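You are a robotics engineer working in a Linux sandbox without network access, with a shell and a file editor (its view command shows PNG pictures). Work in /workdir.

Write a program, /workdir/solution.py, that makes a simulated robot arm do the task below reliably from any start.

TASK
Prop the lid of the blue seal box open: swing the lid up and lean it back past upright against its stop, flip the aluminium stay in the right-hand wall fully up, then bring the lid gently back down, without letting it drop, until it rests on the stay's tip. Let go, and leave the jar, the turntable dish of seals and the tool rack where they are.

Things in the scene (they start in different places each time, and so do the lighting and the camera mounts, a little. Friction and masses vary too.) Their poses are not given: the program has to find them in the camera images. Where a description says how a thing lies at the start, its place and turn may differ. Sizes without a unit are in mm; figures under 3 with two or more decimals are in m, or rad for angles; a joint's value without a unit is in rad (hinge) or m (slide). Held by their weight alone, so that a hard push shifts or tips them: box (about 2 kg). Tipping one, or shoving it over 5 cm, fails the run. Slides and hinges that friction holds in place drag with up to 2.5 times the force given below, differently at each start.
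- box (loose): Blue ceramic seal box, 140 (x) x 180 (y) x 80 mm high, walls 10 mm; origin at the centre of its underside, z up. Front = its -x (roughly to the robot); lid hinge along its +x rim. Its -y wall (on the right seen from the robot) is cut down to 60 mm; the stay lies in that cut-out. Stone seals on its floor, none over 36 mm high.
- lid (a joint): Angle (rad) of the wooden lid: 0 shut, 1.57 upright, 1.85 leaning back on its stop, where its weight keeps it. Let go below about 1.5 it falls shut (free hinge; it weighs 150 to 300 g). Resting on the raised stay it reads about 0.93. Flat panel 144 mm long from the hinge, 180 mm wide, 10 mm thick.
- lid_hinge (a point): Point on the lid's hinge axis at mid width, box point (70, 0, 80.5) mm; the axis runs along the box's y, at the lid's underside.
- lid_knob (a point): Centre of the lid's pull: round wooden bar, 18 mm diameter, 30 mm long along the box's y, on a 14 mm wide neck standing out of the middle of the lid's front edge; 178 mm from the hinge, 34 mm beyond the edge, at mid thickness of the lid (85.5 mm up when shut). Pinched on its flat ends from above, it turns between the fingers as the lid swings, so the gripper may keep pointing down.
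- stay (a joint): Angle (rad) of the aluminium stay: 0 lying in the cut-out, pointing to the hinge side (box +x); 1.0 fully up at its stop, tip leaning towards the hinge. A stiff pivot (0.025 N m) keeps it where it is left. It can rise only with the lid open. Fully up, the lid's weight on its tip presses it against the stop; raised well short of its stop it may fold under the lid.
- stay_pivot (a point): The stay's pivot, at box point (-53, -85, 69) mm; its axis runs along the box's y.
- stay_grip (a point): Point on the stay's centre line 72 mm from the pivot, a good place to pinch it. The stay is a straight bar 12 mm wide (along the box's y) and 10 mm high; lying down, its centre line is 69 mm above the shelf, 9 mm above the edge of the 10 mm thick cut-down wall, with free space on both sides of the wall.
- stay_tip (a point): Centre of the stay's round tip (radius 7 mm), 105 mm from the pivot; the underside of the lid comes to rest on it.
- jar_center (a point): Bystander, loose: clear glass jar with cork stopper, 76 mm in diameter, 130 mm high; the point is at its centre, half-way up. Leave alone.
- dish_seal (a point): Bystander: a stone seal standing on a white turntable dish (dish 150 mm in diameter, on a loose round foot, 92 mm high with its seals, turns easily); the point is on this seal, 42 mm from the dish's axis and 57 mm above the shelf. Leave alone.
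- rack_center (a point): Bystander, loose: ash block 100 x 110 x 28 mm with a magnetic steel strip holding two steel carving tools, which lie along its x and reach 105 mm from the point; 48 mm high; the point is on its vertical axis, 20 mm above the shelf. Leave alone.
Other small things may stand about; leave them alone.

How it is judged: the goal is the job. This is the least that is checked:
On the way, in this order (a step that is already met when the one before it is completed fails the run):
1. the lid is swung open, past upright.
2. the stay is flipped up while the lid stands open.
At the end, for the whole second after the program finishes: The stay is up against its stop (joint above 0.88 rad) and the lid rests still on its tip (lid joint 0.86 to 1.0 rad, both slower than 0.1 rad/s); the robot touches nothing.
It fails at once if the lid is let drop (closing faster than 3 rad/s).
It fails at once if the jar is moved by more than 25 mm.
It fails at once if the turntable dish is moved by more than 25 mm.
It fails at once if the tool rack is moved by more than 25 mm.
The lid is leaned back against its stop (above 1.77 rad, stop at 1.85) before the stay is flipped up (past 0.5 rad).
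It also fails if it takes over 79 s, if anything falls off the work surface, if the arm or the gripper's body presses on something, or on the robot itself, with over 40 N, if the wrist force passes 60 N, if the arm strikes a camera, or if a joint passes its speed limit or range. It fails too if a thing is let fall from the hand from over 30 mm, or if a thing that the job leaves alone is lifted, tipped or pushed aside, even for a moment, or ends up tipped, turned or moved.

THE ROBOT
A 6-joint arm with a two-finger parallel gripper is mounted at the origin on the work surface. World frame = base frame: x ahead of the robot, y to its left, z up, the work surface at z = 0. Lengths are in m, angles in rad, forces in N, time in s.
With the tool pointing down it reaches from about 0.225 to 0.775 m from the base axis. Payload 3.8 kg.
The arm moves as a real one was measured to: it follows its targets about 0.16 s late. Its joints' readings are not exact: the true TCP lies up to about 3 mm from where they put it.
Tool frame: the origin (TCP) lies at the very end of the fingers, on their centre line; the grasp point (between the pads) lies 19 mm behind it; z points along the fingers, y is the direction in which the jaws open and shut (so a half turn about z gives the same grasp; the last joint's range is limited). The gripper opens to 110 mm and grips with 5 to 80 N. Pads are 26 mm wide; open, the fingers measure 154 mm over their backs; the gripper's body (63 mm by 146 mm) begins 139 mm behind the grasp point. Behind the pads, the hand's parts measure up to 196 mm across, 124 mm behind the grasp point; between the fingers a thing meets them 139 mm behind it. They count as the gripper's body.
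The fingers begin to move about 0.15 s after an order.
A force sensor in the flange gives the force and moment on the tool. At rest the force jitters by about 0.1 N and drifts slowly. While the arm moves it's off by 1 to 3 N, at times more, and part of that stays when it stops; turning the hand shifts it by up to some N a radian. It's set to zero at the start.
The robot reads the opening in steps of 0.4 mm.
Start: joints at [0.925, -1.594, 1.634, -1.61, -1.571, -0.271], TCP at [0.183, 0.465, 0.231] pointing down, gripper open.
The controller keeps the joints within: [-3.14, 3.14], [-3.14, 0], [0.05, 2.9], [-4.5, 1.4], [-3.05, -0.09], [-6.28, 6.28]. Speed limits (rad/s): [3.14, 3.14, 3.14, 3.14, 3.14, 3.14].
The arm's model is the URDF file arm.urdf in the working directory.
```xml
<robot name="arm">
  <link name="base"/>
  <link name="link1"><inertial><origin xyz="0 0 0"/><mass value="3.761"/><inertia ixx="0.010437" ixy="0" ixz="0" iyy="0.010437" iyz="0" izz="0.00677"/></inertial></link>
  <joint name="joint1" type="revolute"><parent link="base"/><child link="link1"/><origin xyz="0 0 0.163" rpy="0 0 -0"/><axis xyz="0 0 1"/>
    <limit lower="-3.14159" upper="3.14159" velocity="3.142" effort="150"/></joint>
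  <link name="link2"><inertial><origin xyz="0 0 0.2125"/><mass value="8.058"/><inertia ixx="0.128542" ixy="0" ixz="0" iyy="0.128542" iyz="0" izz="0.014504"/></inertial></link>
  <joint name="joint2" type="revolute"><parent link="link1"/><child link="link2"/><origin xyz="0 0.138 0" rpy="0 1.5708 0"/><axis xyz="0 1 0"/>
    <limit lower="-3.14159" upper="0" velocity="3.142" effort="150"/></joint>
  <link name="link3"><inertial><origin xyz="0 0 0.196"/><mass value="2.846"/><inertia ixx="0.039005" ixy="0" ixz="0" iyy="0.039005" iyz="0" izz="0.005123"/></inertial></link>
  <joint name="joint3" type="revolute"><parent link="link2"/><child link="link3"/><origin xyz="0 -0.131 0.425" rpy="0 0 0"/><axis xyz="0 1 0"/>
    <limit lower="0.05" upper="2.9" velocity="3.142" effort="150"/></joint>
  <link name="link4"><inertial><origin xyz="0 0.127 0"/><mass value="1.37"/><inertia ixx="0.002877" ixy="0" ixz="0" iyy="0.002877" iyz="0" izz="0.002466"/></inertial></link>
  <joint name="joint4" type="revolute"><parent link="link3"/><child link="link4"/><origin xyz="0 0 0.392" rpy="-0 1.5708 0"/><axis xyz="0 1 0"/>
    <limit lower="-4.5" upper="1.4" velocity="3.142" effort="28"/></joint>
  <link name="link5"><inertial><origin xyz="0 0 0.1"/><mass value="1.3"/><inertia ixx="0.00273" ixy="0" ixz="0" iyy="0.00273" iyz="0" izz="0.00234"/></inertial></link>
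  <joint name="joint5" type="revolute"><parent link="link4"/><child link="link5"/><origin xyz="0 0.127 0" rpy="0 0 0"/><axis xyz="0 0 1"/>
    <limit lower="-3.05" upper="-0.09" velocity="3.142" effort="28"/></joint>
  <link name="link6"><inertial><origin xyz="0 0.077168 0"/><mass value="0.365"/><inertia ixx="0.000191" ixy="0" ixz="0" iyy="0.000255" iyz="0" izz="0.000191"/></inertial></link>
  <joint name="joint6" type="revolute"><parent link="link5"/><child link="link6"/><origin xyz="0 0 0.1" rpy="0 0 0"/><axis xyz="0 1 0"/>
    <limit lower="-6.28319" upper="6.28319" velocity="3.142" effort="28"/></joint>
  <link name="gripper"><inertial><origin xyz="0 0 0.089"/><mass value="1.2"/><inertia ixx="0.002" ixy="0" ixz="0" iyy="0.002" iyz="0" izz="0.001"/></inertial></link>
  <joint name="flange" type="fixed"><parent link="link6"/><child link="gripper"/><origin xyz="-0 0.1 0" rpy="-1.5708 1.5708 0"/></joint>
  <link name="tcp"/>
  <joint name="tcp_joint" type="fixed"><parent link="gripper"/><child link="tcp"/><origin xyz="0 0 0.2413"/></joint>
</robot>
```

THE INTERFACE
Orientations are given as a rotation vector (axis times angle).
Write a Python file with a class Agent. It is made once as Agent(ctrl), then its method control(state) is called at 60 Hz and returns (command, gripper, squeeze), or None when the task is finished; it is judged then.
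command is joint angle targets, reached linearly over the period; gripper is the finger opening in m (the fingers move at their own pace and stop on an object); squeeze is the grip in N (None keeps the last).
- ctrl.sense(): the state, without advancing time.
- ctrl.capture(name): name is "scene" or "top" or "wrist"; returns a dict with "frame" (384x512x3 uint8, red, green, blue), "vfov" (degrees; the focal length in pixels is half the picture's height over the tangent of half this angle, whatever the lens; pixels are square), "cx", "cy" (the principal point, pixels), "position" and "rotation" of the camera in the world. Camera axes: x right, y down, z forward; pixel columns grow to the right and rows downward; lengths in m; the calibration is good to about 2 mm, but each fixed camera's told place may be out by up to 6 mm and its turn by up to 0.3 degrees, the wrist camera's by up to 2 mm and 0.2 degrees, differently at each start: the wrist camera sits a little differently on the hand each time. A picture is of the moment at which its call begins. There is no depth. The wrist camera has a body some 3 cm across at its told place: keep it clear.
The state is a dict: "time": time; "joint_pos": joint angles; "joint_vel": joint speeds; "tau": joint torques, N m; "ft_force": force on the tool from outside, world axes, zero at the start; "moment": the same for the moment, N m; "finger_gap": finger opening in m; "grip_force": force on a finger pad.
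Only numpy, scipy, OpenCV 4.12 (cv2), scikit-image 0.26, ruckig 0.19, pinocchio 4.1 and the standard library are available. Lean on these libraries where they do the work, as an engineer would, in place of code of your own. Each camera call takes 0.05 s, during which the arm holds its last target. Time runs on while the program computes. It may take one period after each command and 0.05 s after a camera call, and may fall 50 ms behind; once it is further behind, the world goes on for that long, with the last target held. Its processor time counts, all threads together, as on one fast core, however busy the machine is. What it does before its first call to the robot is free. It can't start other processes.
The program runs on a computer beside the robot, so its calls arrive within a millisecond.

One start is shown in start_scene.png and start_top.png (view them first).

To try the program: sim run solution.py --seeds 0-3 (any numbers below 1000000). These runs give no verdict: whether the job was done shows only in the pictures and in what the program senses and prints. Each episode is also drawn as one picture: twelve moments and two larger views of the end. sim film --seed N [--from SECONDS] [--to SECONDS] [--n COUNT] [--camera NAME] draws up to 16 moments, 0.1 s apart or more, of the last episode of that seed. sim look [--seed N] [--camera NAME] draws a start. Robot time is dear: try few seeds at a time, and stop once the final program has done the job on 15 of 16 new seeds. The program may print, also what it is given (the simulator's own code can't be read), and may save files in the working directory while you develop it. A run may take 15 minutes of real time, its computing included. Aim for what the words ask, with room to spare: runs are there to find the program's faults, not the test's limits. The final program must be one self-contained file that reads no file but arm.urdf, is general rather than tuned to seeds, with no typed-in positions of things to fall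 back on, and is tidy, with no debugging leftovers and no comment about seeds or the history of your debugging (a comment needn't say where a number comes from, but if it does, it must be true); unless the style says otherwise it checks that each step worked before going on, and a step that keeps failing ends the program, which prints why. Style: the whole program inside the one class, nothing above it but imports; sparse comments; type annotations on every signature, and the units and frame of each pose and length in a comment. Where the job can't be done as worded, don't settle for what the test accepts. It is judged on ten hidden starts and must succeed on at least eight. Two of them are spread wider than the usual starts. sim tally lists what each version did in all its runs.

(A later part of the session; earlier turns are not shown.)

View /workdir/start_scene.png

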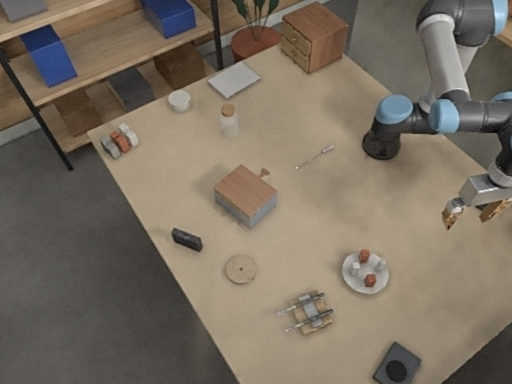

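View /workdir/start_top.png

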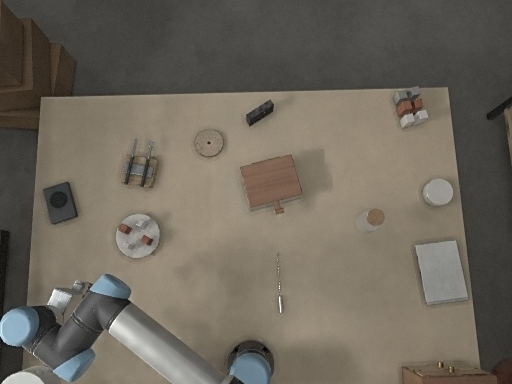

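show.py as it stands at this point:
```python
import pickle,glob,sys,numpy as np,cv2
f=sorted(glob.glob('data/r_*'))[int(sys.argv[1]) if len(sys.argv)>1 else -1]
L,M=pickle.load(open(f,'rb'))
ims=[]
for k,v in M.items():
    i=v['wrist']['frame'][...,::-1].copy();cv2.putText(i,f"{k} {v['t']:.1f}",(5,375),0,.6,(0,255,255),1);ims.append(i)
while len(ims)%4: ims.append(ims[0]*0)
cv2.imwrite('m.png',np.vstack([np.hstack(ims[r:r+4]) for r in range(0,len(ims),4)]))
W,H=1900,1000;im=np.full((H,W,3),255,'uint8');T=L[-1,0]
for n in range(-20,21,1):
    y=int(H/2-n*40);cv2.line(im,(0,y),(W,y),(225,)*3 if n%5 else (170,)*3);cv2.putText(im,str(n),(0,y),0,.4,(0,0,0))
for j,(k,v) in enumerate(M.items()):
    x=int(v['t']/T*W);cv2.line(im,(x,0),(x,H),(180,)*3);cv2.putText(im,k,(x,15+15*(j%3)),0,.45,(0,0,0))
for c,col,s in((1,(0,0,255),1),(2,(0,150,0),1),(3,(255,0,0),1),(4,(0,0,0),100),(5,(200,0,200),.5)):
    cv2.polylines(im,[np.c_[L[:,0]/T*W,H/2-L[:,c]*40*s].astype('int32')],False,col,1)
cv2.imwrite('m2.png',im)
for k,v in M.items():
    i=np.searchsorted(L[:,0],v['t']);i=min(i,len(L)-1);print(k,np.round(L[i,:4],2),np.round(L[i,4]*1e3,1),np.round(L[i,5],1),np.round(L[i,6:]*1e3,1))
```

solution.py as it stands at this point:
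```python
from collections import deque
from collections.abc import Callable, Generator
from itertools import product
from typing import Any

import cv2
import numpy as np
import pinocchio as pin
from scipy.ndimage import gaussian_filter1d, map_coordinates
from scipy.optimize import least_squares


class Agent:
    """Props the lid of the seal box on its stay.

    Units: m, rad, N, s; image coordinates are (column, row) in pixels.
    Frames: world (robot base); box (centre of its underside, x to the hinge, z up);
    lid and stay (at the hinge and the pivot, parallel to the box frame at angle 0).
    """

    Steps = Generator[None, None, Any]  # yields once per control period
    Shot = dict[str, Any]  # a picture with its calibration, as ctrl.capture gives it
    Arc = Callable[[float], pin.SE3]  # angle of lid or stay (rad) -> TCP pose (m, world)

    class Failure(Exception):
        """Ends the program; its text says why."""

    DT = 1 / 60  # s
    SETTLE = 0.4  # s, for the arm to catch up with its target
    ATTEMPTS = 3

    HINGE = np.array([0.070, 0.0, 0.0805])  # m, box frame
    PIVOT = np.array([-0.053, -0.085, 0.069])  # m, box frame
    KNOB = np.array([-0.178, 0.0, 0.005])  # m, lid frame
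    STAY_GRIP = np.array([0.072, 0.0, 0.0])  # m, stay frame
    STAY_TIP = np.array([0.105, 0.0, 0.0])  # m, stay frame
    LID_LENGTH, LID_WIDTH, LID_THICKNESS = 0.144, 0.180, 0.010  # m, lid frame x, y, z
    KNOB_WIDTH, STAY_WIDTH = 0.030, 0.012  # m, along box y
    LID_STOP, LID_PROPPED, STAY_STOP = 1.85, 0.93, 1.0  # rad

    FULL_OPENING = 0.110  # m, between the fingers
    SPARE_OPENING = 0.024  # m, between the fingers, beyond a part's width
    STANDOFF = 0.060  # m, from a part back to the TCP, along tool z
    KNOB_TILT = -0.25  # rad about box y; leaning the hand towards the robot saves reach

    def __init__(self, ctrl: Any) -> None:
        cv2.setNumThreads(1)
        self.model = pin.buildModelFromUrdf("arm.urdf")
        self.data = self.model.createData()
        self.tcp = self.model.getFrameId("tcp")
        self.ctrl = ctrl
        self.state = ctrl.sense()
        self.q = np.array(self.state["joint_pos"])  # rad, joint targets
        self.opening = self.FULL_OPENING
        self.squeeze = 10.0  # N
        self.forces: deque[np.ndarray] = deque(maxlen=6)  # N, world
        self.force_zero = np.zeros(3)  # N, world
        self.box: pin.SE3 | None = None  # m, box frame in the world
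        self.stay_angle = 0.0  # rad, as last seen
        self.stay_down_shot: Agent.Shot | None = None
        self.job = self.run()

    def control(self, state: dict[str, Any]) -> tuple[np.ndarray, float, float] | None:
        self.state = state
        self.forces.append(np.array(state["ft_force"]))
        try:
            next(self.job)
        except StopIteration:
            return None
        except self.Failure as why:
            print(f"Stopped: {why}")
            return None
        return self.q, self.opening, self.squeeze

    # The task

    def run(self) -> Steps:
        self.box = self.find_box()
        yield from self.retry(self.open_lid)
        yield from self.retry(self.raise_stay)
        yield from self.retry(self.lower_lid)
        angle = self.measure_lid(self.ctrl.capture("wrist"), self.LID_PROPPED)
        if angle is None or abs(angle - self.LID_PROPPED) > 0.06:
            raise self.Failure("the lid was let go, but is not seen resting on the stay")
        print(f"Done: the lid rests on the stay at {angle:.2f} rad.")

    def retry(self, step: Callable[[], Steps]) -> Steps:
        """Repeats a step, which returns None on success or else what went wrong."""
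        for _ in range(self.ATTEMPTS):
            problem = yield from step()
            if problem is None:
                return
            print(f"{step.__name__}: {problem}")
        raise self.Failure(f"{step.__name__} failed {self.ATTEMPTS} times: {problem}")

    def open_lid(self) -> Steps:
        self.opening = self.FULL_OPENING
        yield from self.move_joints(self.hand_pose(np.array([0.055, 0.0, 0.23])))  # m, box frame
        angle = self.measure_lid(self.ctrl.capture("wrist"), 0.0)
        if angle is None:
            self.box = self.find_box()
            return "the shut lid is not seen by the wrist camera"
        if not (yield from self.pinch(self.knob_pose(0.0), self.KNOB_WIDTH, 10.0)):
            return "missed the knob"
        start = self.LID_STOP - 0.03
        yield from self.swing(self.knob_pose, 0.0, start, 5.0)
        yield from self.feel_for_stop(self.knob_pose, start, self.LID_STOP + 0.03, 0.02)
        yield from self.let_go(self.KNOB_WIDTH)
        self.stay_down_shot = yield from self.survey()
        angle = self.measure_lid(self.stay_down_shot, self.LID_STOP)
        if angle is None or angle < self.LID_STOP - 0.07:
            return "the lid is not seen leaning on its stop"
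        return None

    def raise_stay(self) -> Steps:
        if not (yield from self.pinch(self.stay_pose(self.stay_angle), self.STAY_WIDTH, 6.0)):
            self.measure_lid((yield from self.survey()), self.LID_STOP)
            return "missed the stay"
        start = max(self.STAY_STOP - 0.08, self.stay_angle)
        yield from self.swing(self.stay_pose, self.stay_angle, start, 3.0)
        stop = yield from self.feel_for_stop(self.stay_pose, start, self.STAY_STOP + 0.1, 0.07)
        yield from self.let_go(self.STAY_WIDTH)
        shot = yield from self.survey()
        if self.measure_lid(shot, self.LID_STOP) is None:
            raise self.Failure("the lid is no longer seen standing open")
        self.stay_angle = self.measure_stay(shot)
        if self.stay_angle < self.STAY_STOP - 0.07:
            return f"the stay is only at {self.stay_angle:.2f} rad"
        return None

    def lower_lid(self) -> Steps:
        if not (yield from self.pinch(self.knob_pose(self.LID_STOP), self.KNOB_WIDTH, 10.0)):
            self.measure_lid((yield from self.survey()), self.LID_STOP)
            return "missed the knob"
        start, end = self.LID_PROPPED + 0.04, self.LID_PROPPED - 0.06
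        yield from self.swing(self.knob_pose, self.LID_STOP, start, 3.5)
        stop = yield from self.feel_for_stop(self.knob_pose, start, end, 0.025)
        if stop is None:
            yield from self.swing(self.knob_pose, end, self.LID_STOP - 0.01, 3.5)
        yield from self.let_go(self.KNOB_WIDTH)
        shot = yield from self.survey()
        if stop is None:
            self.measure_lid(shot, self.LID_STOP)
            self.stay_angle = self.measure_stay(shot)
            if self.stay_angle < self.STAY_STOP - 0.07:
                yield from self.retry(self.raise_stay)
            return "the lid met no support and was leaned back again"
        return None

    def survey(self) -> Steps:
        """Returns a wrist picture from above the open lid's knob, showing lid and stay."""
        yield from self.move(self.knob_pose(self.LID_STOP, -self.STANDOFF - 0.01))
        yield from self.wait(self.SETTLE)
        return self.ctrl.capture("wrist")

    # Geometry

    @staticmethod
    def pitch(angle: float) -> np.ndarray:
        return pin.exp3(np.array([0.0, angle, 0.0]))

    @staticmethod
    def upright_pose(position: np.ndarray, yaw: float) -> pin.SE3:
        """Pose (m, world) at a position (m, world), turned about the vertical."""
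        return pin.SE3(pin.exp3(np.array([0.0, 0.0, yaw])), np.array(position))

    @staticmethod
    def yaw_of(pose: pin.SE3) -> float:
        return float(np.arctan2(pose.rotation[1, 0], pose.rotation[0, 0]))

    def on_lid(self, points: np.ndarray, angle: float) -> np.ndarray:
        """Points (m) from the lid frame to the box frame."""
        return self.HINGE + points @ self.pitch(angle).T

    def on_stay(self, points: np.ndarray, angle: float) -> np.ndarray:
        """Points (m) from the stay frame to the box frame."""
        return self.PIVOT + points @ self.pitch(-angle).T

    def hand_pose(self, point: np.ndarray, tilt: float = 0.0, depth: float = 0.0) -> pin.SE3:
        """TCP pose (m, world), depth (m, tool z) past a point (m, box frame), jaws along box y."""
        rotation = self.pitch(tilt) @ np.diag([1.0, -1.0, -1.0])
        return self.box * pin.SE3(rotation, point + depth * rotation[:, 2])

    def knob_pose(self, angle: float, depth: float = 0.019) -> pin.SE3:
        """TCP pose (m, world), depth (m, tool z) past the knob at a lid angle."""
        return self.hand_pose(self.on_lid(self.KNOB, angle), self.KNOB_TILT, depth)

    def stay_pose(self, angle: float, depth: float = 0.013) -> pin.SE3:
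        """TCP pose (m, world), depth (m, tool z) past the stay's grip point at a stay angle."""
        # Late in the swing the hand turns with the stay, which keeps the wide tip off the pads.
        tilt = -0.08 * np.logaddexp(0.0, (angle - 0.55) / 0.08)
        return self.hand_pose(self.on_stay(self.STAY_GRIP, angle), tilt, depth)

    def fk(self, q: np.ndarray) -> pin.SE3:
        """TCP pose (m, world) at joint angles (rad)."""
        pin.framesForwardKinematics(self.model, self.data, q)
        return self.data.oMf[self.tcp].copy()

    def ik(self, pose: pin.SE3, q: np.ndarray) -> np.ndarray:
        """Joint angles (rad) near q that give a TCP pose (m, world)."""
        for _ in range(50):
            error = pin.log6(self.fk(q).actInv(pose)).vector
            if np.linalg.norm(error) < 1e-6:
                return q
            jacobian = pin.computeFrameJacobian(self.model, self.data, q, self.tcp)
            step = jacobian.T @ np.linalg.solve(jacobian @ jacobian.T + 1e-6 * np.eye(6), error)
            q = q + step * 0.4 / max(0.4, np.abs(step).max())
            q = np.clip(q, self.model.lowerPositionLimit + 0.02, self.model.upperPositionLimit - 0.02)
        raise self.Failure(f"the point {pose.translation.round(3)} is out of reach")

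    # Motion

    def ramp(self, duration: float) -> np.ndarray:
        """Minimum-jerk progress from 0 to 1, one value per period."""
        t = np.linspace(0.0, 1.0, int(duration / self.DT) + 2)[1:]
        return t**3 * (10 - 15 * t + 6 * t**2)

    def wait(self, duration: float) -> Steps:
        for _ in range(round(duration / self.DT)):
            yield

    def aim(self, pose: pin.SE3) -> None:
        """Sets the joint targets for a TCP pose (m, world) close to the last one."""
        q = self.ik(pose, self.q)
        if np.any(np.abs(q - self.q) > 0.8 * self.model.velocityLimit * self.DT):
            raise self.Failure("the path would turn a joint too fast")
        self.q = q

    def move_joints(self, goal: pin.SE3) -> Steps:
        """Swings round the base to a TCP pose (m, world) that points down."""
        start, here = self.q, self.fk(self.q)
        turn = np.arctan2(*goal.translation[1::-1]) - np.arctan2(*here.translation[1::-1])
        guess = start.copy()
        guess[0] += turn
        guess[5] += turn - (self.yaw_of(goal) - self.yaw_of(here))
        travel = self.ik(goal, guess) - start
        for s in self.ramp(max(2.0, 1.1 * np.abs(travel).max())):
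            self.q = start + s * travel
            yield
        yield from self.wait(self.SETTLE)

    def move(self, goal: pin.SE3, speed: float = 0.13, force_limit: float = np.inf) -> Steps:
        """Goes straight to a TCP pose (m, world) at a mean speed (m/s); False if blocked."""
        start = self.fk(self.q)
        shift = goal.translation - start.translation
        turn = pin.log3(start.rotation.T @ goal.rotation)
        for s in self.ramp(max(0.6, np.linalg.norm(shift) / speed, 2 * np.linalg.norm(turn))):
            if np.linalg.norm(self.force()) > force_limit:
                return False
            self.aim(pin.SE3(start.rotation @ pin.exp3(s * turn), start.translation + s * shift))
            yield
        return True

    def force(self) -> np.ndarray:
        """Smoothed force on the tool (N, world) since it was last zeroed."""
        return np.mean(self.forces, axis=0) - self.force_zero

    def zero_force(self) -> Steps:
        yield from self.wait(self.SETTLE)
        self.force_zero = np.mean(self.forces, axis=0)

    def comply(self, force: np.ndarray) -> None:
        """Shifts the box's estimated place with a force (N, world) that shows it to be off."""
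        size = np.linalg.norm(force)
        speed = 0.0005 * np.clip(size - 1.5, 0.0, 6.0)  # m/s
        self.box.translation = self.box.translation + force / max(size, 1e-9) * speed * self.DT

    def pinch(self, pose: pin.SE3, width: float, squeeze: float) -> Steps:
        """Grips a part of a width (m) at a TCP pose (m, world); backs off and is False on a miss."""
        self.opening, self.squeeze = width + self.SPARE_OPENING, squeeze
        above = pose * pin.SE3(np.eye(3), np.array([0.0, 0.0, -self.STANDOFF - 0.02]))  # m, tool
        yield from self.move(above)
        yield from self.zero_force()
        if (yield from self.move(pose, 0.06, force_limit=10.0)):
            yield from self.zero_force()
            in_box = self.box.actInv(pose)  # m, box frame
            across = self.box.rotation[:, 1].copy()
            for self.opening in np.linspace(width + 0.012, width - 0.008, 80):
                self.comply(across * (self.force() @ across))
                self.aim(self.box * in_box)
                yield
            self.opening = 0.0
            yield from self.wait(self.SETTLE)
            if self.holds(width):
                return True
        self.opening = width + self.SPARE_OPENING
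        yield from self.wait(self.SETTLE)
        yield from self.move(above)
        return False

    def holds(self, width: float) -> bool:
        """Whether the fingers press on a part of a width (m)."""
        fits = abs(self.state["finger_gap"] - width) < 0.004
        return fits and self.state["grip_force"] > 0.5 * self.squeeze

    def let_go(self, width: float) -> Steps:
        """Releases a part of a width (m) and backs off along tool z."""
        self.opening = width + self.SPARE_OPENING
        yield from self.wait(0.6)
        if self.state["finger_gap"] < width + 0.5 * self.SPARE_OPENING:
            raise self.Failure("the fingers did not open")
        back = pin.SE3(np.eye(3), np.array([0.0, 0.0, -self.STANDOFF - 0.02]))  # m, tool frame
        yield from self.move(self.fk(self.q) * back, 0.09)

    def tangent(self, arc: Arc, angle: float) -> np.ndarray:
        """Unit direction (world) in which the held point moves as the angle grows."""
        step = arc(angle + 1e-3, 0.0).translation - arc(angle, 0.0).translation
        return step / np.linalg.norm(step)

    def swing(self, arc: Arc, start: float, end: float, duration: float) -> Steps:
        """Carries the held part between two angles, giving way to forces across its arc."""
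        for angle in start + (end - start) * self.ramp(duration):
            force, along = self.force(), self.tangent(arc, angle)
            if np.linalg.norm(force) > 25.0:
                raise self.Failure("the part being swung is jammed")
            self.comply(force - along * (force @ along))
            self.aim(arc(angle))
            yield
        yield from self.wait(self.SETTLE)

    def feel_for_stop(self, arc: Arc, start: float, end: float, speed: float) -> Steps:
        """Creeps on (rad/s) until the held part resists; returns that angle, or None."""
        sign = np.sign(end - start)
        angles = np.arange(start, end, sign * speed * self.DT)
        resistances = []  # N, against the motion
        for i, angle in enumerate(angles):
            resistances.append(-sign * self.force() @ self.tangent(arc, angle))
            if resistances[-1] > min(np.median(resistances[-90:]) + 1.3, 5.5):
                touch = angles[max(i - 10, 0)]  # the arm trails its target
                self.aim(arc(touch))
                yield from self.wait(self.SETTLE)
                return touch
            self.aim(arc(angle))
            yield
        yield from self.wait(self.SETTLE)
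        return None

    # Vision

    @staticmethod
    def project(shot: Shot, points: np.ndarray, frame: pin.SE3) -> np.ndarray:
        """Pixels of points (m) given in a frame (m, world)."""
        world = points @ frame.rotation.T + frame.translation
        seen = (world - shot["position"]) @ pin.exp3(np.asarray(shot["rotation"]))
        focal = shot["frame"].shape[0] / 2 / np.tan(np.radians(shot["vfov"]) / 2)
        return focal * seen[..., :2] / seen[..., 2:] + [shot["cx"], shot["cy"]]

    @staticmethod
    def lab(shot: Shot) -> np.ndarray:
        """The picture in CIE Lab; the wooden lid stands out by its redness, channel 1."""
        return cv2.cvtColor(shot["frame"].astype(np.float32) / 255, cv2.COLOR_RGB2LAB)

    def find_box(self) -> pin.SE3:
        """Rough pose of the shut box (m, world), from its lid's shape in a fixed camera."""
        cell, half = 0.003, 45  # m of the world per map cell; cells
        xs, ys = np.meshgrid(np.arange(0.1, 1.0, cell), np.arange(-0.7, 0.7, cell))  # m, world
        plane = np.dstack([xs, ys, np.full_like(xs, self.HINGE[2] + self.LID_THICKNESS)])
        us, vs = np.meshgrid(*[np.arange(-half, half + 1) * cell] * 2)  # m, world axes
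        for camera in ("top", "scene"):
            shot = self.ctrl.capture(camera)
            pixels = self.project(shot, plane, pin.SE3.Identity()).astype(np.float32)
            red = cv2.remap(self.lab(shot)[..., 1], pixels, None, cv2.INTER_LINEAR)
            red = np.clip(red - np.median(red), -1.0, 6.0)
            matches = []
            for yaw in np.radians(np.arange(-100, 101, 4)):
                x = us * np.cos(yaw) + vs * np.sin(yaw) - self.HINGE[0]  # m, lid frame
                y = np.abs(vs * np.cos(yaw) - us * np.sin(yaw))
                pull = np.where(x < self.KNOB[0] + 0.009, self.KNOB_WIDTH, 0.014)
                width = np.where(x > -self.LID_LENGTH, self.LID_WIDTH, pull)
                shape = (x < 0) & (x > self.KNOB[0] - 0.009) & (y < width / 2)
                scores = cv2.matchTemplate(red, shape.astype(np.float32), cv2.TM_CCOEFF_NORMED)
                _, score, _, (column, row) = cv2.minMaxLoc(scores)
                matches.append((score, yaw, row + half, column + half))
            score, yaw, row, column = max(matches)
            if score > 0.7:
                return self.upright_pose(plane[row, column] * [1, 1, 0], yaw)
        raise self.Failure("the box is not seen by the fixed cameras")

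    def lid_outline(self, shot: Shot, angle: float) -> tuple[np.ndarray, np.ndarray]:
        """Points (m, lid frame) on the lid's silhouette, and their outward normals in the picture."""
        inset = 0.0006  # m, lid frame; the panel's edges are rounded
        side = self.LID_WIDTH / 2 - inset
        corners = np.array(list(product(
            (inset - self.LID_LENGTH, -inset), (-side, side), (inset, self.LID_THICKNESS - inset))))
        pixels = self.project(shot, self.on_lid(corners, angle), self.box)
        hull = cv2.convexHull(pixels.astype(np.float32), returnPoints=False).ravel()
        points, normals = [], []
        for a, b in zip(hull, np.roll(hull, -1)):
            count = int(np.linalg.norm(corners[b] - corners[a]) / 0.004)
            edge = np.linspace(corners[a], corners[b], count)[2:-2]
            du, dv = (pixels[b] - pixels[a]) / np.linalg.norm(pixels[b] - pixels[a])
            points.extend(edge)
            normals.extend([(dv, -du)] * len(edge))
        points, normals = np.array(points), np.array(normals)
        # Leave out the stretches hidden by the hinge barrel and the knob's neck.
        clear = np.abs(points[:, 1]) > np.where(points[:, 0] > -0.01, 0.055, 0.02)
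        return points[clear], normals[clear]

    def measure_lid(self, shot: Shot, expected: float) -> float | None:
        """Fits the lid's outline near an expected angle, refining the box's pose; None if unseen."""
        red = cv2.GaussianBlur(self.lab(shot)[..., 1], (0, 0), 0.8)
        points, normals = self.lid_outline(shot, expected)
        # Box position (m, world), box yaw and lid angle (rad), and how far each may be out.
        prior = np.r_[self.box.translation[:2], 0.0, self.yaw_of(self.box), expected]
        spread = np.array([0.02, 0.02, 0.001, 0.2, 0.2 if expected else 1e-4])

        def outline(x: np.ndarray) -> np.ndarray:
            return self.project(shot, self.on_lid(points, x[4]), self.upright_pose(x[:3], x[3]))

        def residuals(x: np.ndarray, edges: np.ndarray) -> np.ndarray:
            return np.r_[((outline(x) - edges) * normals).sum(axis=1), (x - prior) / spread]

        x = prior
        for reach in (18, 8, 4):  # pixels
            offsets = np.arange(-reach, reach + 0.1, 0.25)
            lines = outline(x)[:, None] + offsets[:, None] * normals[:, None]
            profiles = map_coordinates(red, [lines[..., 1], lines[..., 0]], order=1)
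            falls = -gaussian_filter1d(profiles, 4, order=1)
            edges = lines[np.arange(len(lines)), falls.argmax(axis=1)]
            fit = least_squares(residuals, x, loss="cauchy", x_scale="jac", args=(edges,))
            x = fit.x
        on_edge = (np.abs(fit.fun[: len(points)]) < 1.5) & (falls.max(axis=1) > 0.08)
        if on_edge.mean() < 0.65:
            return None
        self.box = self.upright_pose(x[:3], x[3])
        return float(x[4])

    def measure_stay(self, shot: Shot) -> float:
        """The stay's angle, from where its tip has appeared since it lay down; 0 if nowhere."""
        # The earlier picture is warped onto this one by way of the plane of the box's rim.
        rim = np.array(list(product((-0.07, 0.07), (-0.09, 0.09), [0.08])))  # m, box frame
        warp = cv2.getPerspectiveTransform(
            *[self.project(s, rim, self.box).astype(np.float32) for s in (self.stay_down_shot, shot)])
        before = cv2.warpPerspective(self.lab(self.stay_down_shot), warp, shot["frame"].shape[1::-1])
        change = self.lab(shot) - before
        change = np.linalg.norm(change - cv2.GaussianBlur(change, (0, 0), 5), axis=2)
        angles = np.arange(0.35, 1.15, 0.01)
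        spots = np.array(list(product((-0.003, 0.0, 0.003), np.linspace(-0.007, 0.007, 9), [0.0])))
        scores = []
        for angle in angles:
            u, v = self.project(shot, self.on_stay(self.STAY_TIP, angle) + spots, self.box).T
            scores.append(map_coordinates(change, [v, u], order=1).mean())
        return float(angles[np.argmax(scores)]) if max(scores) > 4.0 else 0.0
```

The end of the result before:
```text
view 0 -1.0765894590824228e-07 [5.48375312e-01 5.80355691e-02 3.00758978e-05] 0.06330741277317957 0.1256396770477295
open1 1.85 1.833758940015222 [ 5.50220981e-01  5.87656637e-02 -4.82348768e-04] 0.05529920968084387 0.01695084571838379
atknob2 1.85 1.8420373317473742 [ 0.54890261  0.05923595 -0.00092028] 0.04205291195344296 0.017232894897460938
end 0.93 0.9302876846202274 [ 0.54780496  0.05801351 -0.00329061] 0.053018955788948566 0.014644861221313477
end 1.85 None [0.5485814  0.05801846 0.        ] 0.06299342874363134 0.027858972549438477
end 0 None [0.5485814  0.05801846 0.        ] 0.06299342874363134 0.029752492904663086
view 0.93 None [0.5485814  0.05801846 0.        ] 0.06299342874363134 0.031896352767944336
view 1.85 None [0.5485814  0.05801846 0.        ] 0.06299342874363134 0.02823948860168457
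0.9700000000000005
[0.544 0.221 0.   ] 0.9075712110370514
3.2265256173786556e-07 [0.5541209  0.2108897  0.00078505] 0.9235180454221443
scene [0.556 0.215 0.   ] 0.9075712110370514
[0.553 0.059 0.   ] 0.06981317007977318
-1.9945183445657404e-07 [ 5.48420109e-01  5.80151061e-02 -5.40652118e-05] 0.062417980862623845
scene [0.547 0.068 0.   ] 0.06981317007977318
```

```bash
cd /workdir; cat solution.py wrap.txt > dev.py; sim run dev.py --seeds 1; sim run dev.py --seeds 6-7; python show.py -3 >/dev/null; cp m2.png f1.png; cp m.png w1.png; python show.py -1 > /dev/null
```

View /workdir/f1.png

View /workdir/w1.png

```text
seed 1: ran (51.91 s, 0.16 s of it while the program computed)
  peaks (forces smoothed over 0.04 s; joint_speed as a share of its limit): {'wrist_N': 4.85, 'joint_speed': 0.54}
  printed:
    t=4.5 lid 0.0 -> 0.0 shift mm [ -1.8 -14.2   1. ] yaw 0.016 [0.5541 0.2109 0.001  0.9235]
      stop knob_pose 1.864 gap 28.1 F [-2.   1.8  2.5]
    t=20.7 lid 1.85 -> 1.841 shift mm [ 2.9 -4.2 -2.9] yaw 0.012 
      stop stay_pose None gap 11.2 F [-0.5  0.6 -1.4]
    t=36.4 lid 1.85 -> 1.843 shift mm [-2.3 -2.1  0.4] yaw -0.035 
    stay 0.98
      stop knob_pose 0.921 gap 28.1 F [1.5 1.9 0.8]
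    t=50.5 lid 0.93 -> 0.932 shift mm [-1.2 -2.  -0.9] yaw -0.013 
    Done: the lid rests on the stay at 0.93 rad.
seed 1 drawn, picture: /workdir/pics/film_6_1.png
1 run
seed 6: ran (50.62 s, 0.17 s of it while the program computed)
  peaks (forces smoothed over 0.04 s; joint_speed as a share of its limit): {'wrist_N': 4.44, 'joint_speed': 0.53}
  printed:
    t=3.6 lid 0.0 -> -0.0 shift mm [3.7 4.9 2.3] yaw 0.023 [ 0.6213 -0.028   0.0023 -0.3959]
      stop knob_pose 1.858 gap 28.1 F [-1.5  1.1  2.3]
    t=19.5 lid 1.85 -> 1.838 shift mm [ 1.2  0.2 -3. ] yaw -0.001 
      stop stay_pose None gap 11.2 F [ 3.7  0.7 -5.4]
    t=35.1 lid 1.85 -> 1.837 shift mm [-1.9  0.1  0. ] yaw -0.030 
    stay 1.06
      stop knob_pose 0.922 gap 28.1 F [ 2.4 -1.2  0.4]
    t=49.2 lid 0.93 -> 0.923 shift mm [-1.2  0.1  0.3] yaw -0.001 
    Done: the lid rests on the stay at 0.92 rad.
seed 7: ran (50.23 s, 0.16 s of it while the program computed)
  peaks (forces smoothed over 0.04 s; joint_speed as a share of its limit): {'wrist_N': 5.85, 'joint_speed': 0.53}
  printed:
    t=3.3 lid 0.0 -> -0.0 shift mm [2.2 0.5 0. ] yaw -0.024 [ 0.5611  0.01    0.     -0.7221]
      stop knob_pose 1.857 gap 28.1 F [-2.3  0.9  2. ]
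    t=19.1 lid 1.85 -> 1.835 shift mm [ 2.1  0.1 -1.9] yaw -0.003 
      stop stay_pose None gap 11.2 F [ 3.3  0.3 -0.8]
    t=34.7 lid 1.85 -> 1.835 shift mm [-1.8 -0.3  0.1] yaw -0.026 
    stay 1.02
      stop knob_pose 0.922 gap 28.1 F [ 2.5 -1.2  0.2]
    t=48.8 lid 0.93 -> 0.923 shift mm [-1.  -0.4 -1.5] yaw 0.001 
    Done: the lid rests on the stay at 0.92 rad.
seed 6 drawn, picture: /workdir/pics/film_8_6.png
seed 7 drawn, picture: /workdir/pics/film_8_7.png
2 run
```

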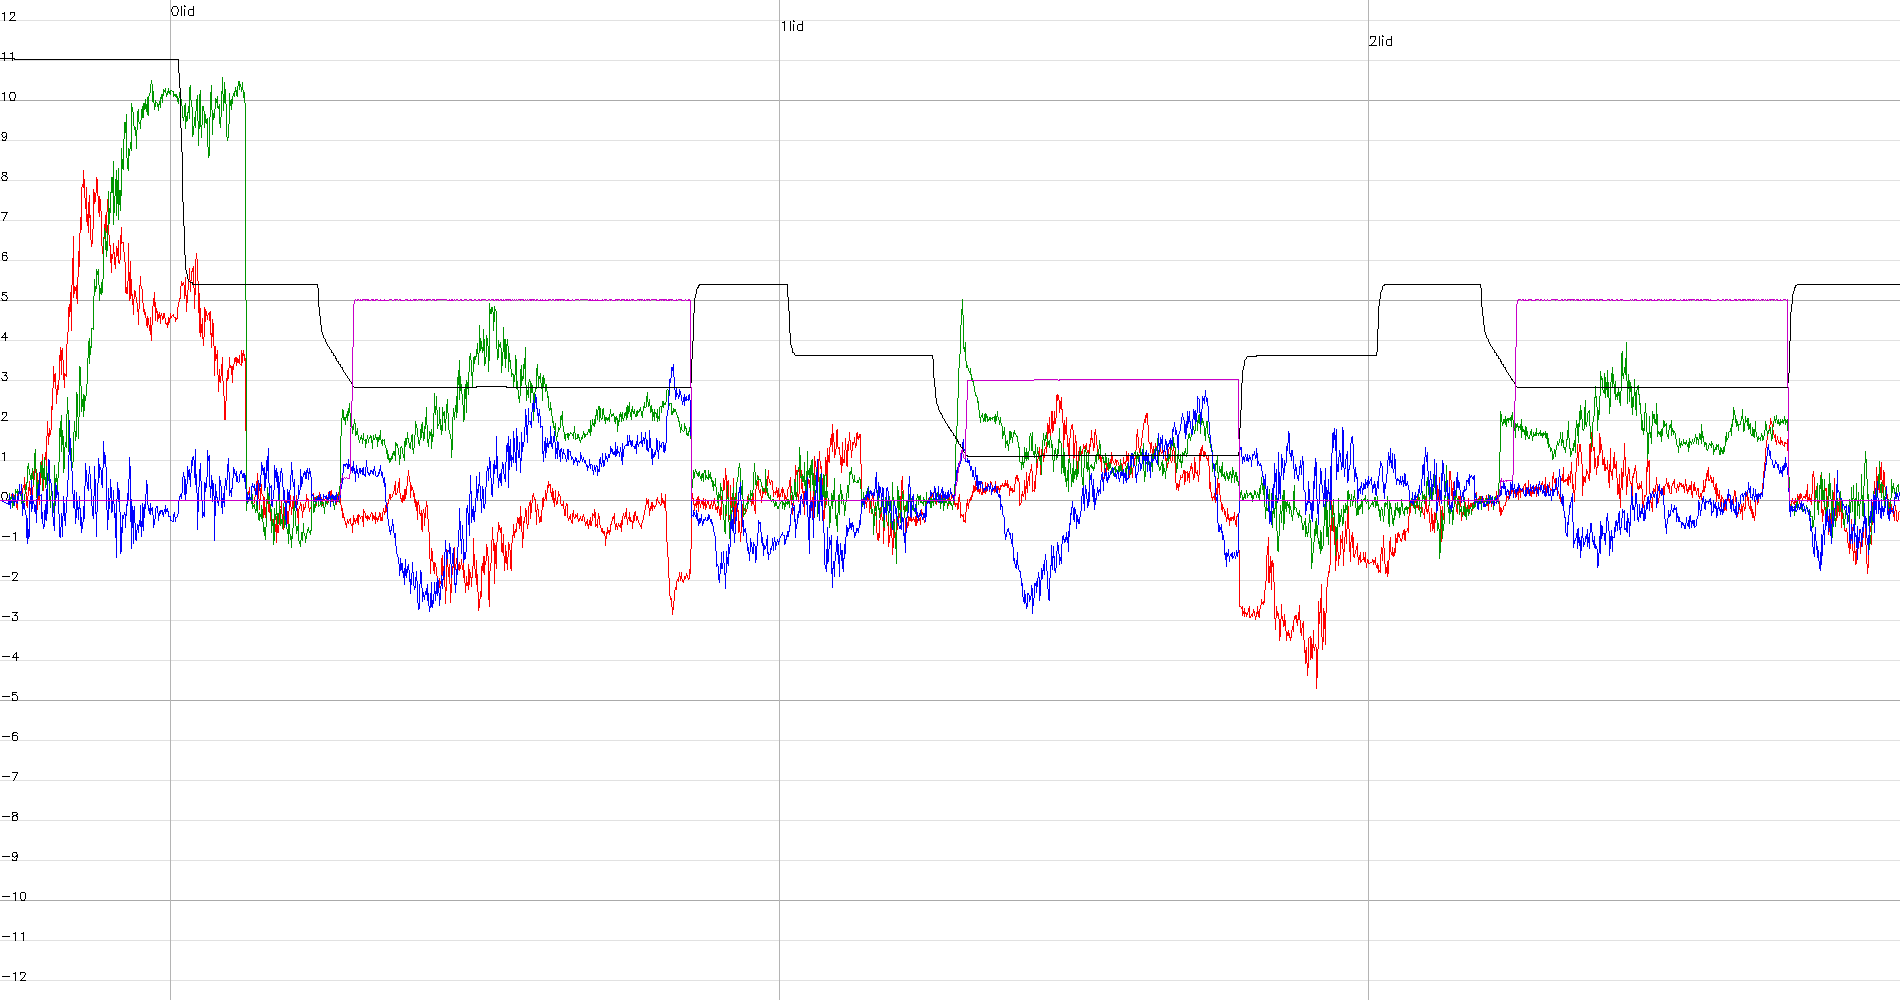

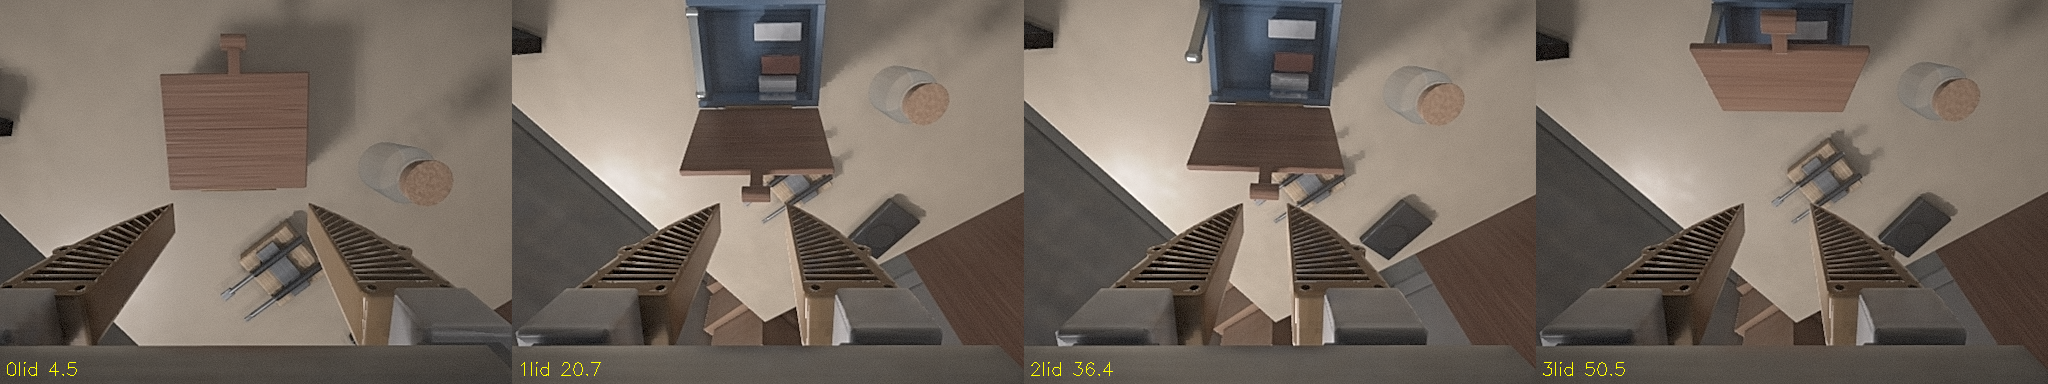

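```bash
cd /workdir; cat > st.py <<'E'
import pickle,glob,sys,numpy as np,cv2,pinocchio as pin,solution
class C:
    def sense(s): return {'joint_pos':np.zeros(6)}
A=solution.Agent(C());rows=[]
for f in sorted(glob.glob('data/r_*'))[-int(sys.argv[1]):]:
    L,M=pickle.load(open(f,'rb'))
    if '2lid' not in M: continue
    A.box=pin.SE3(M['2lid']['box']);s=M['2lid']['wrist'];A.measure_lid(s,1.85);A.stay_down_shot=M['1lid']['wrist']
    a=A.measure_stay(s);print(round(a,3),end=' ')
    c=A.project(s,A.on_stay(A.STAY_TIP,1.0),A.box);u,v=(c-[25,35]).astype(int)
    col=[]
    for sh in (M['1lid']['wrist'],s):
        im=cv2.resize(sh['frame'][v:v+60,u:u+50,::-1],None,fx=5,fy=5,interpolation=cv2.INTER_CUBIC)
        for an,cc in ((1.0,(0,255,0)),(.9,(0,255,255)),(a,(0,0,255))):
            p=(A.project(s,A.on_stay(A.STAY_TIP,an),A.box)-[u,v])*5+2;cv2.circle(im,tuple(p.astype(int)),2,cc,-1)
        col.append(im)
    rows.append(np.vstack(col))
while len(rows)>8 and len(rows)%8: rows.append(rows[0]*0)
cv2.imwrite('m.png',np.vstack([np.hstack(rows[i:i+8]) for i in range(0,len(rows),8)]))
E
python st.py 3
```

View /workdir/m.png

```text
0.98 1.02 1.06
```

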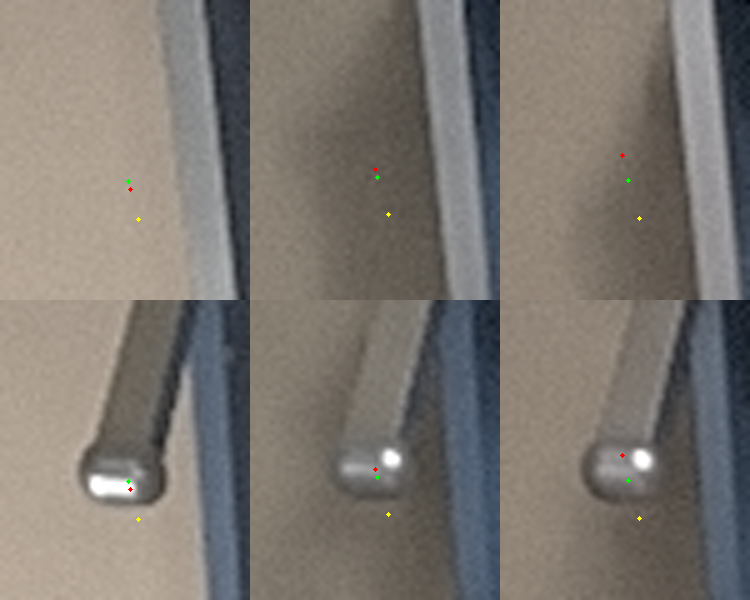

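```bash
cd /workdir; python - <<'E'
s=open('solution.py').read()
def rep(a,b):
    global s
    assert s.count(a)==1,a
    s=s.replace(a,b)
rep('''        change = self.lab(shot) - before
        change = np.linalg.norm(change - cv2.GaussianBlur(change, (0, 0), 5), axis=2)
        angles = np.arange(0.35, 1.15, 0.01)
        spots = np.array(list(product((-0.003, 0.0, 0.003), np.linspace(-0.007, 0.007, 9), [0.0])))
        scores = []
        for angle in angles:
            u, v = self.project(shot, self.on_stay(self.STAY_TIP, angle) + spots, self.box).T
            scores.append(map_coordinates(change, [v, u], order=1).mean())
        return float(angles[np.argmax(scores)]) if max(scores) > 4.0 else 0.0
''','''        change = cv2.GaussianBlur(self.lab(shot) - before, (0, 0), 0.7)
        sharp = np.linalg.norm(np.gradient(change, axis=(0, 1)), axis=(0, 3))
        sharp = np.minimum(sharp, 5.0)  # so that a glint does not outweigh the outline
        # The tip is a patch of sharp change with none beyond it. Patch in m, box axes.
        patch = np.array(list(product(np.linspace(-0.006, 0.006, 7), np.linspace(-0.009, 0.009, 9), [0])))

        def level(angle: float) -> float:
            u, v = self.project(shot, self.on_stay(self.STAY_TIP, angle) + patch, self.box).T
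            return map_coordinates(sharp, [v, u], order=1).mean()

        score, angle = max((level(a) - level(a - 0.15), a) for a in np.arange(0.5, 1.15, 0.01))
        return min(float(angle), self.STAY_STOP + 0.15) if score > 0.8 else 0.0
''')
rep('''            yield from self.zero_force()
            in_box = self.box.actInv(pose)  # m, box frame
            across = self.box.rotation[:, 1].copy()
            for self.opening in np.linspace(width + 0.012, width - 0.008, 80):
                self.comply(across * (self.force() @ across))
                self.aim(self.box * in_box)
                yield
            self.opening = 0.0
            yield from self.wait(self.SETTLE)
            if self.holds(width):
                return True
''','''            if (yield from self.close_on(width, 0.012)):
                return True
''')
rep('''    def holds(self, width: float) -> bool:
        """Whether the fingers press on a part of a width (m)."""
''','''    def close_on(self, width: float, spare: float) -> Steps:
        """Closes slowly on a part of a width (m) from a spare opening (m); True if it is held."""
        self.opening = width + spare
        yield from self.zero_force()
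        pose = self.box.actInv(self.fk(self.q))  # m, box frame
        across = self.box.rotation[:, 1].copy()
        while self.opening > width - 0.006:
            self.opening -= 0.015 * self.DT
            self.comply(across * (self.force() @ across))
            self.aim(self.box * pose)
            yield
        self.opening = 0.0
        yield from self.wait(self.SETTLE)
''')
rep('''        start = max(self.STAY_STOP - 0.08, self.stay_angle)
        yield from self.swing(self.stay_pose, self.stay_angle, start, 3.0)
        stop = yield from self.feel_for_stop(self.stay_pose, start, self.STAY_STOP + 0.1, 0.07)
''','''        start, stop = self.STAY_STOP - 0.07, None
        yield from self.swing(self.stay_pose, self.stay_angle, start, 3.0)
        # A fresh pinch sheds the twist in the pads, which would mask the stop.
        if (yield from self.close_on(self.STAY_WIDTH, 0.006)):
            stop = yield from self.feel_for_stop(self.stay_pose, start, self.STAY_STOP + 0.09, 0.06)
''')
rep("self.STAY_WIDTH, 6.0","self.STAY_WIDTH, 5.5")
open('solution.py','w').write(s)
E
sed -i 's/        return min(float(angle), self.STAY_STOP + 0.15) if score > 0.8 else 0.0/        return float(angle) if score > 0.8 else 0.0/' solution.py
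sed 's/        return float(angle) if score/        print("score",round(score,2));return float(angle) if score/' solution.py > sol_dbg.py; sed -i 's/,solution$/,sol_dbg as solution/' st.py; python st.py 3
cat sol_dbg.py wrap.txt > dev.py; sim run dev.py --seeds 7-8; python show.py -2 >/dev/null; cp m2.png f1.png;python show.py -1 >/dev/null
```

View /workdir/f1.png

```text
score 3.18
0.98 score 2.34
1.01 score 2.57
1.01 seed 7: ran (51.51 s, 0.16 s of it while the program computed)
  peaks (forces smoothed over 0.04 s; joint_speed as a share of its limit): {'wrist_N': 4.32, 'joint_speed': 0.53}
  printed:
    t=3.3 lid 0.0 -> -0.0 shift mm [2.2 0.5 0. ] yaw -0.024 [ 0.5611  0.01    0.     -0.7221]
      stop knob_pose 1.857 gap 28.1 F [-2.2  0.8  2.2]
    t=18.9 lid 1.85 -> 1.835 shift mm [ 2.2 -0.2 -2.4] yaw -0.001 
      stop stay_pose None gap 11.2 F [3.1 1.5 0.2]
    t=36.2 lid 1.85 -> 1.836 shift mm [-1.4 -0.1  0.3] yaw -0.020 
    score 2.44
    stay 1.01
      stop knob_pose 0.922 gap 28.1 F [ 2.3 -1.4 -0.2]
    t=50.1 lid 0.93 -> 0.922 shift mm [-1.  -0.4 -1.4] yaw 0.001 
    Done: the lid rests on the stay at 0.92 rad.
seed 8: ran (52.43 s, 0.16 s of it while the program computed)
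  peaks (forces smoothed over 0.04 s; joint_speed as a share of its limit): {'wrist_N': 4.9, 'joint_speed': 0.54}
  printed:
    t=4.1 lid 0.0 -> -0.0 shift mm [1.7 3.6 0.3] yaw -0.031 [5.236e-01 1.260e-01 3.000e-04 2.485e-01]
      stop knob_pose 1.859 gap 28.1 F [-1.9  1.6  2.1]
    t=19.8 lid 1.85 -> 1.839 shift mm [ 1.7 -0.7 -2.2] yaw -0.001 
      stop stay_pose None gap 11.2 F [ 1.3  0.1 -2.9]
    t=37.0 lid 1.85 -> 1.84 shift mm [-1.9  0.1 -0.3] yaw -0.025 
    score 2.72
    stay 0.98
      stop knob_pose 0.921 gap 28.1 F [ 2.9 -0.9  1. ]
    t=51.0 lid 0.93 -> 0.927 shift mm [-1.2 -0.3 -0.4] yaw -0.002 
    Done: the lid rests on the stay at 0.93 rad.
seed 7 drawn, picture: /workdir/pics/film_10_7.png
seed 8 drawn, picture: /workdir/pics/film_10_8.png
2 run
```

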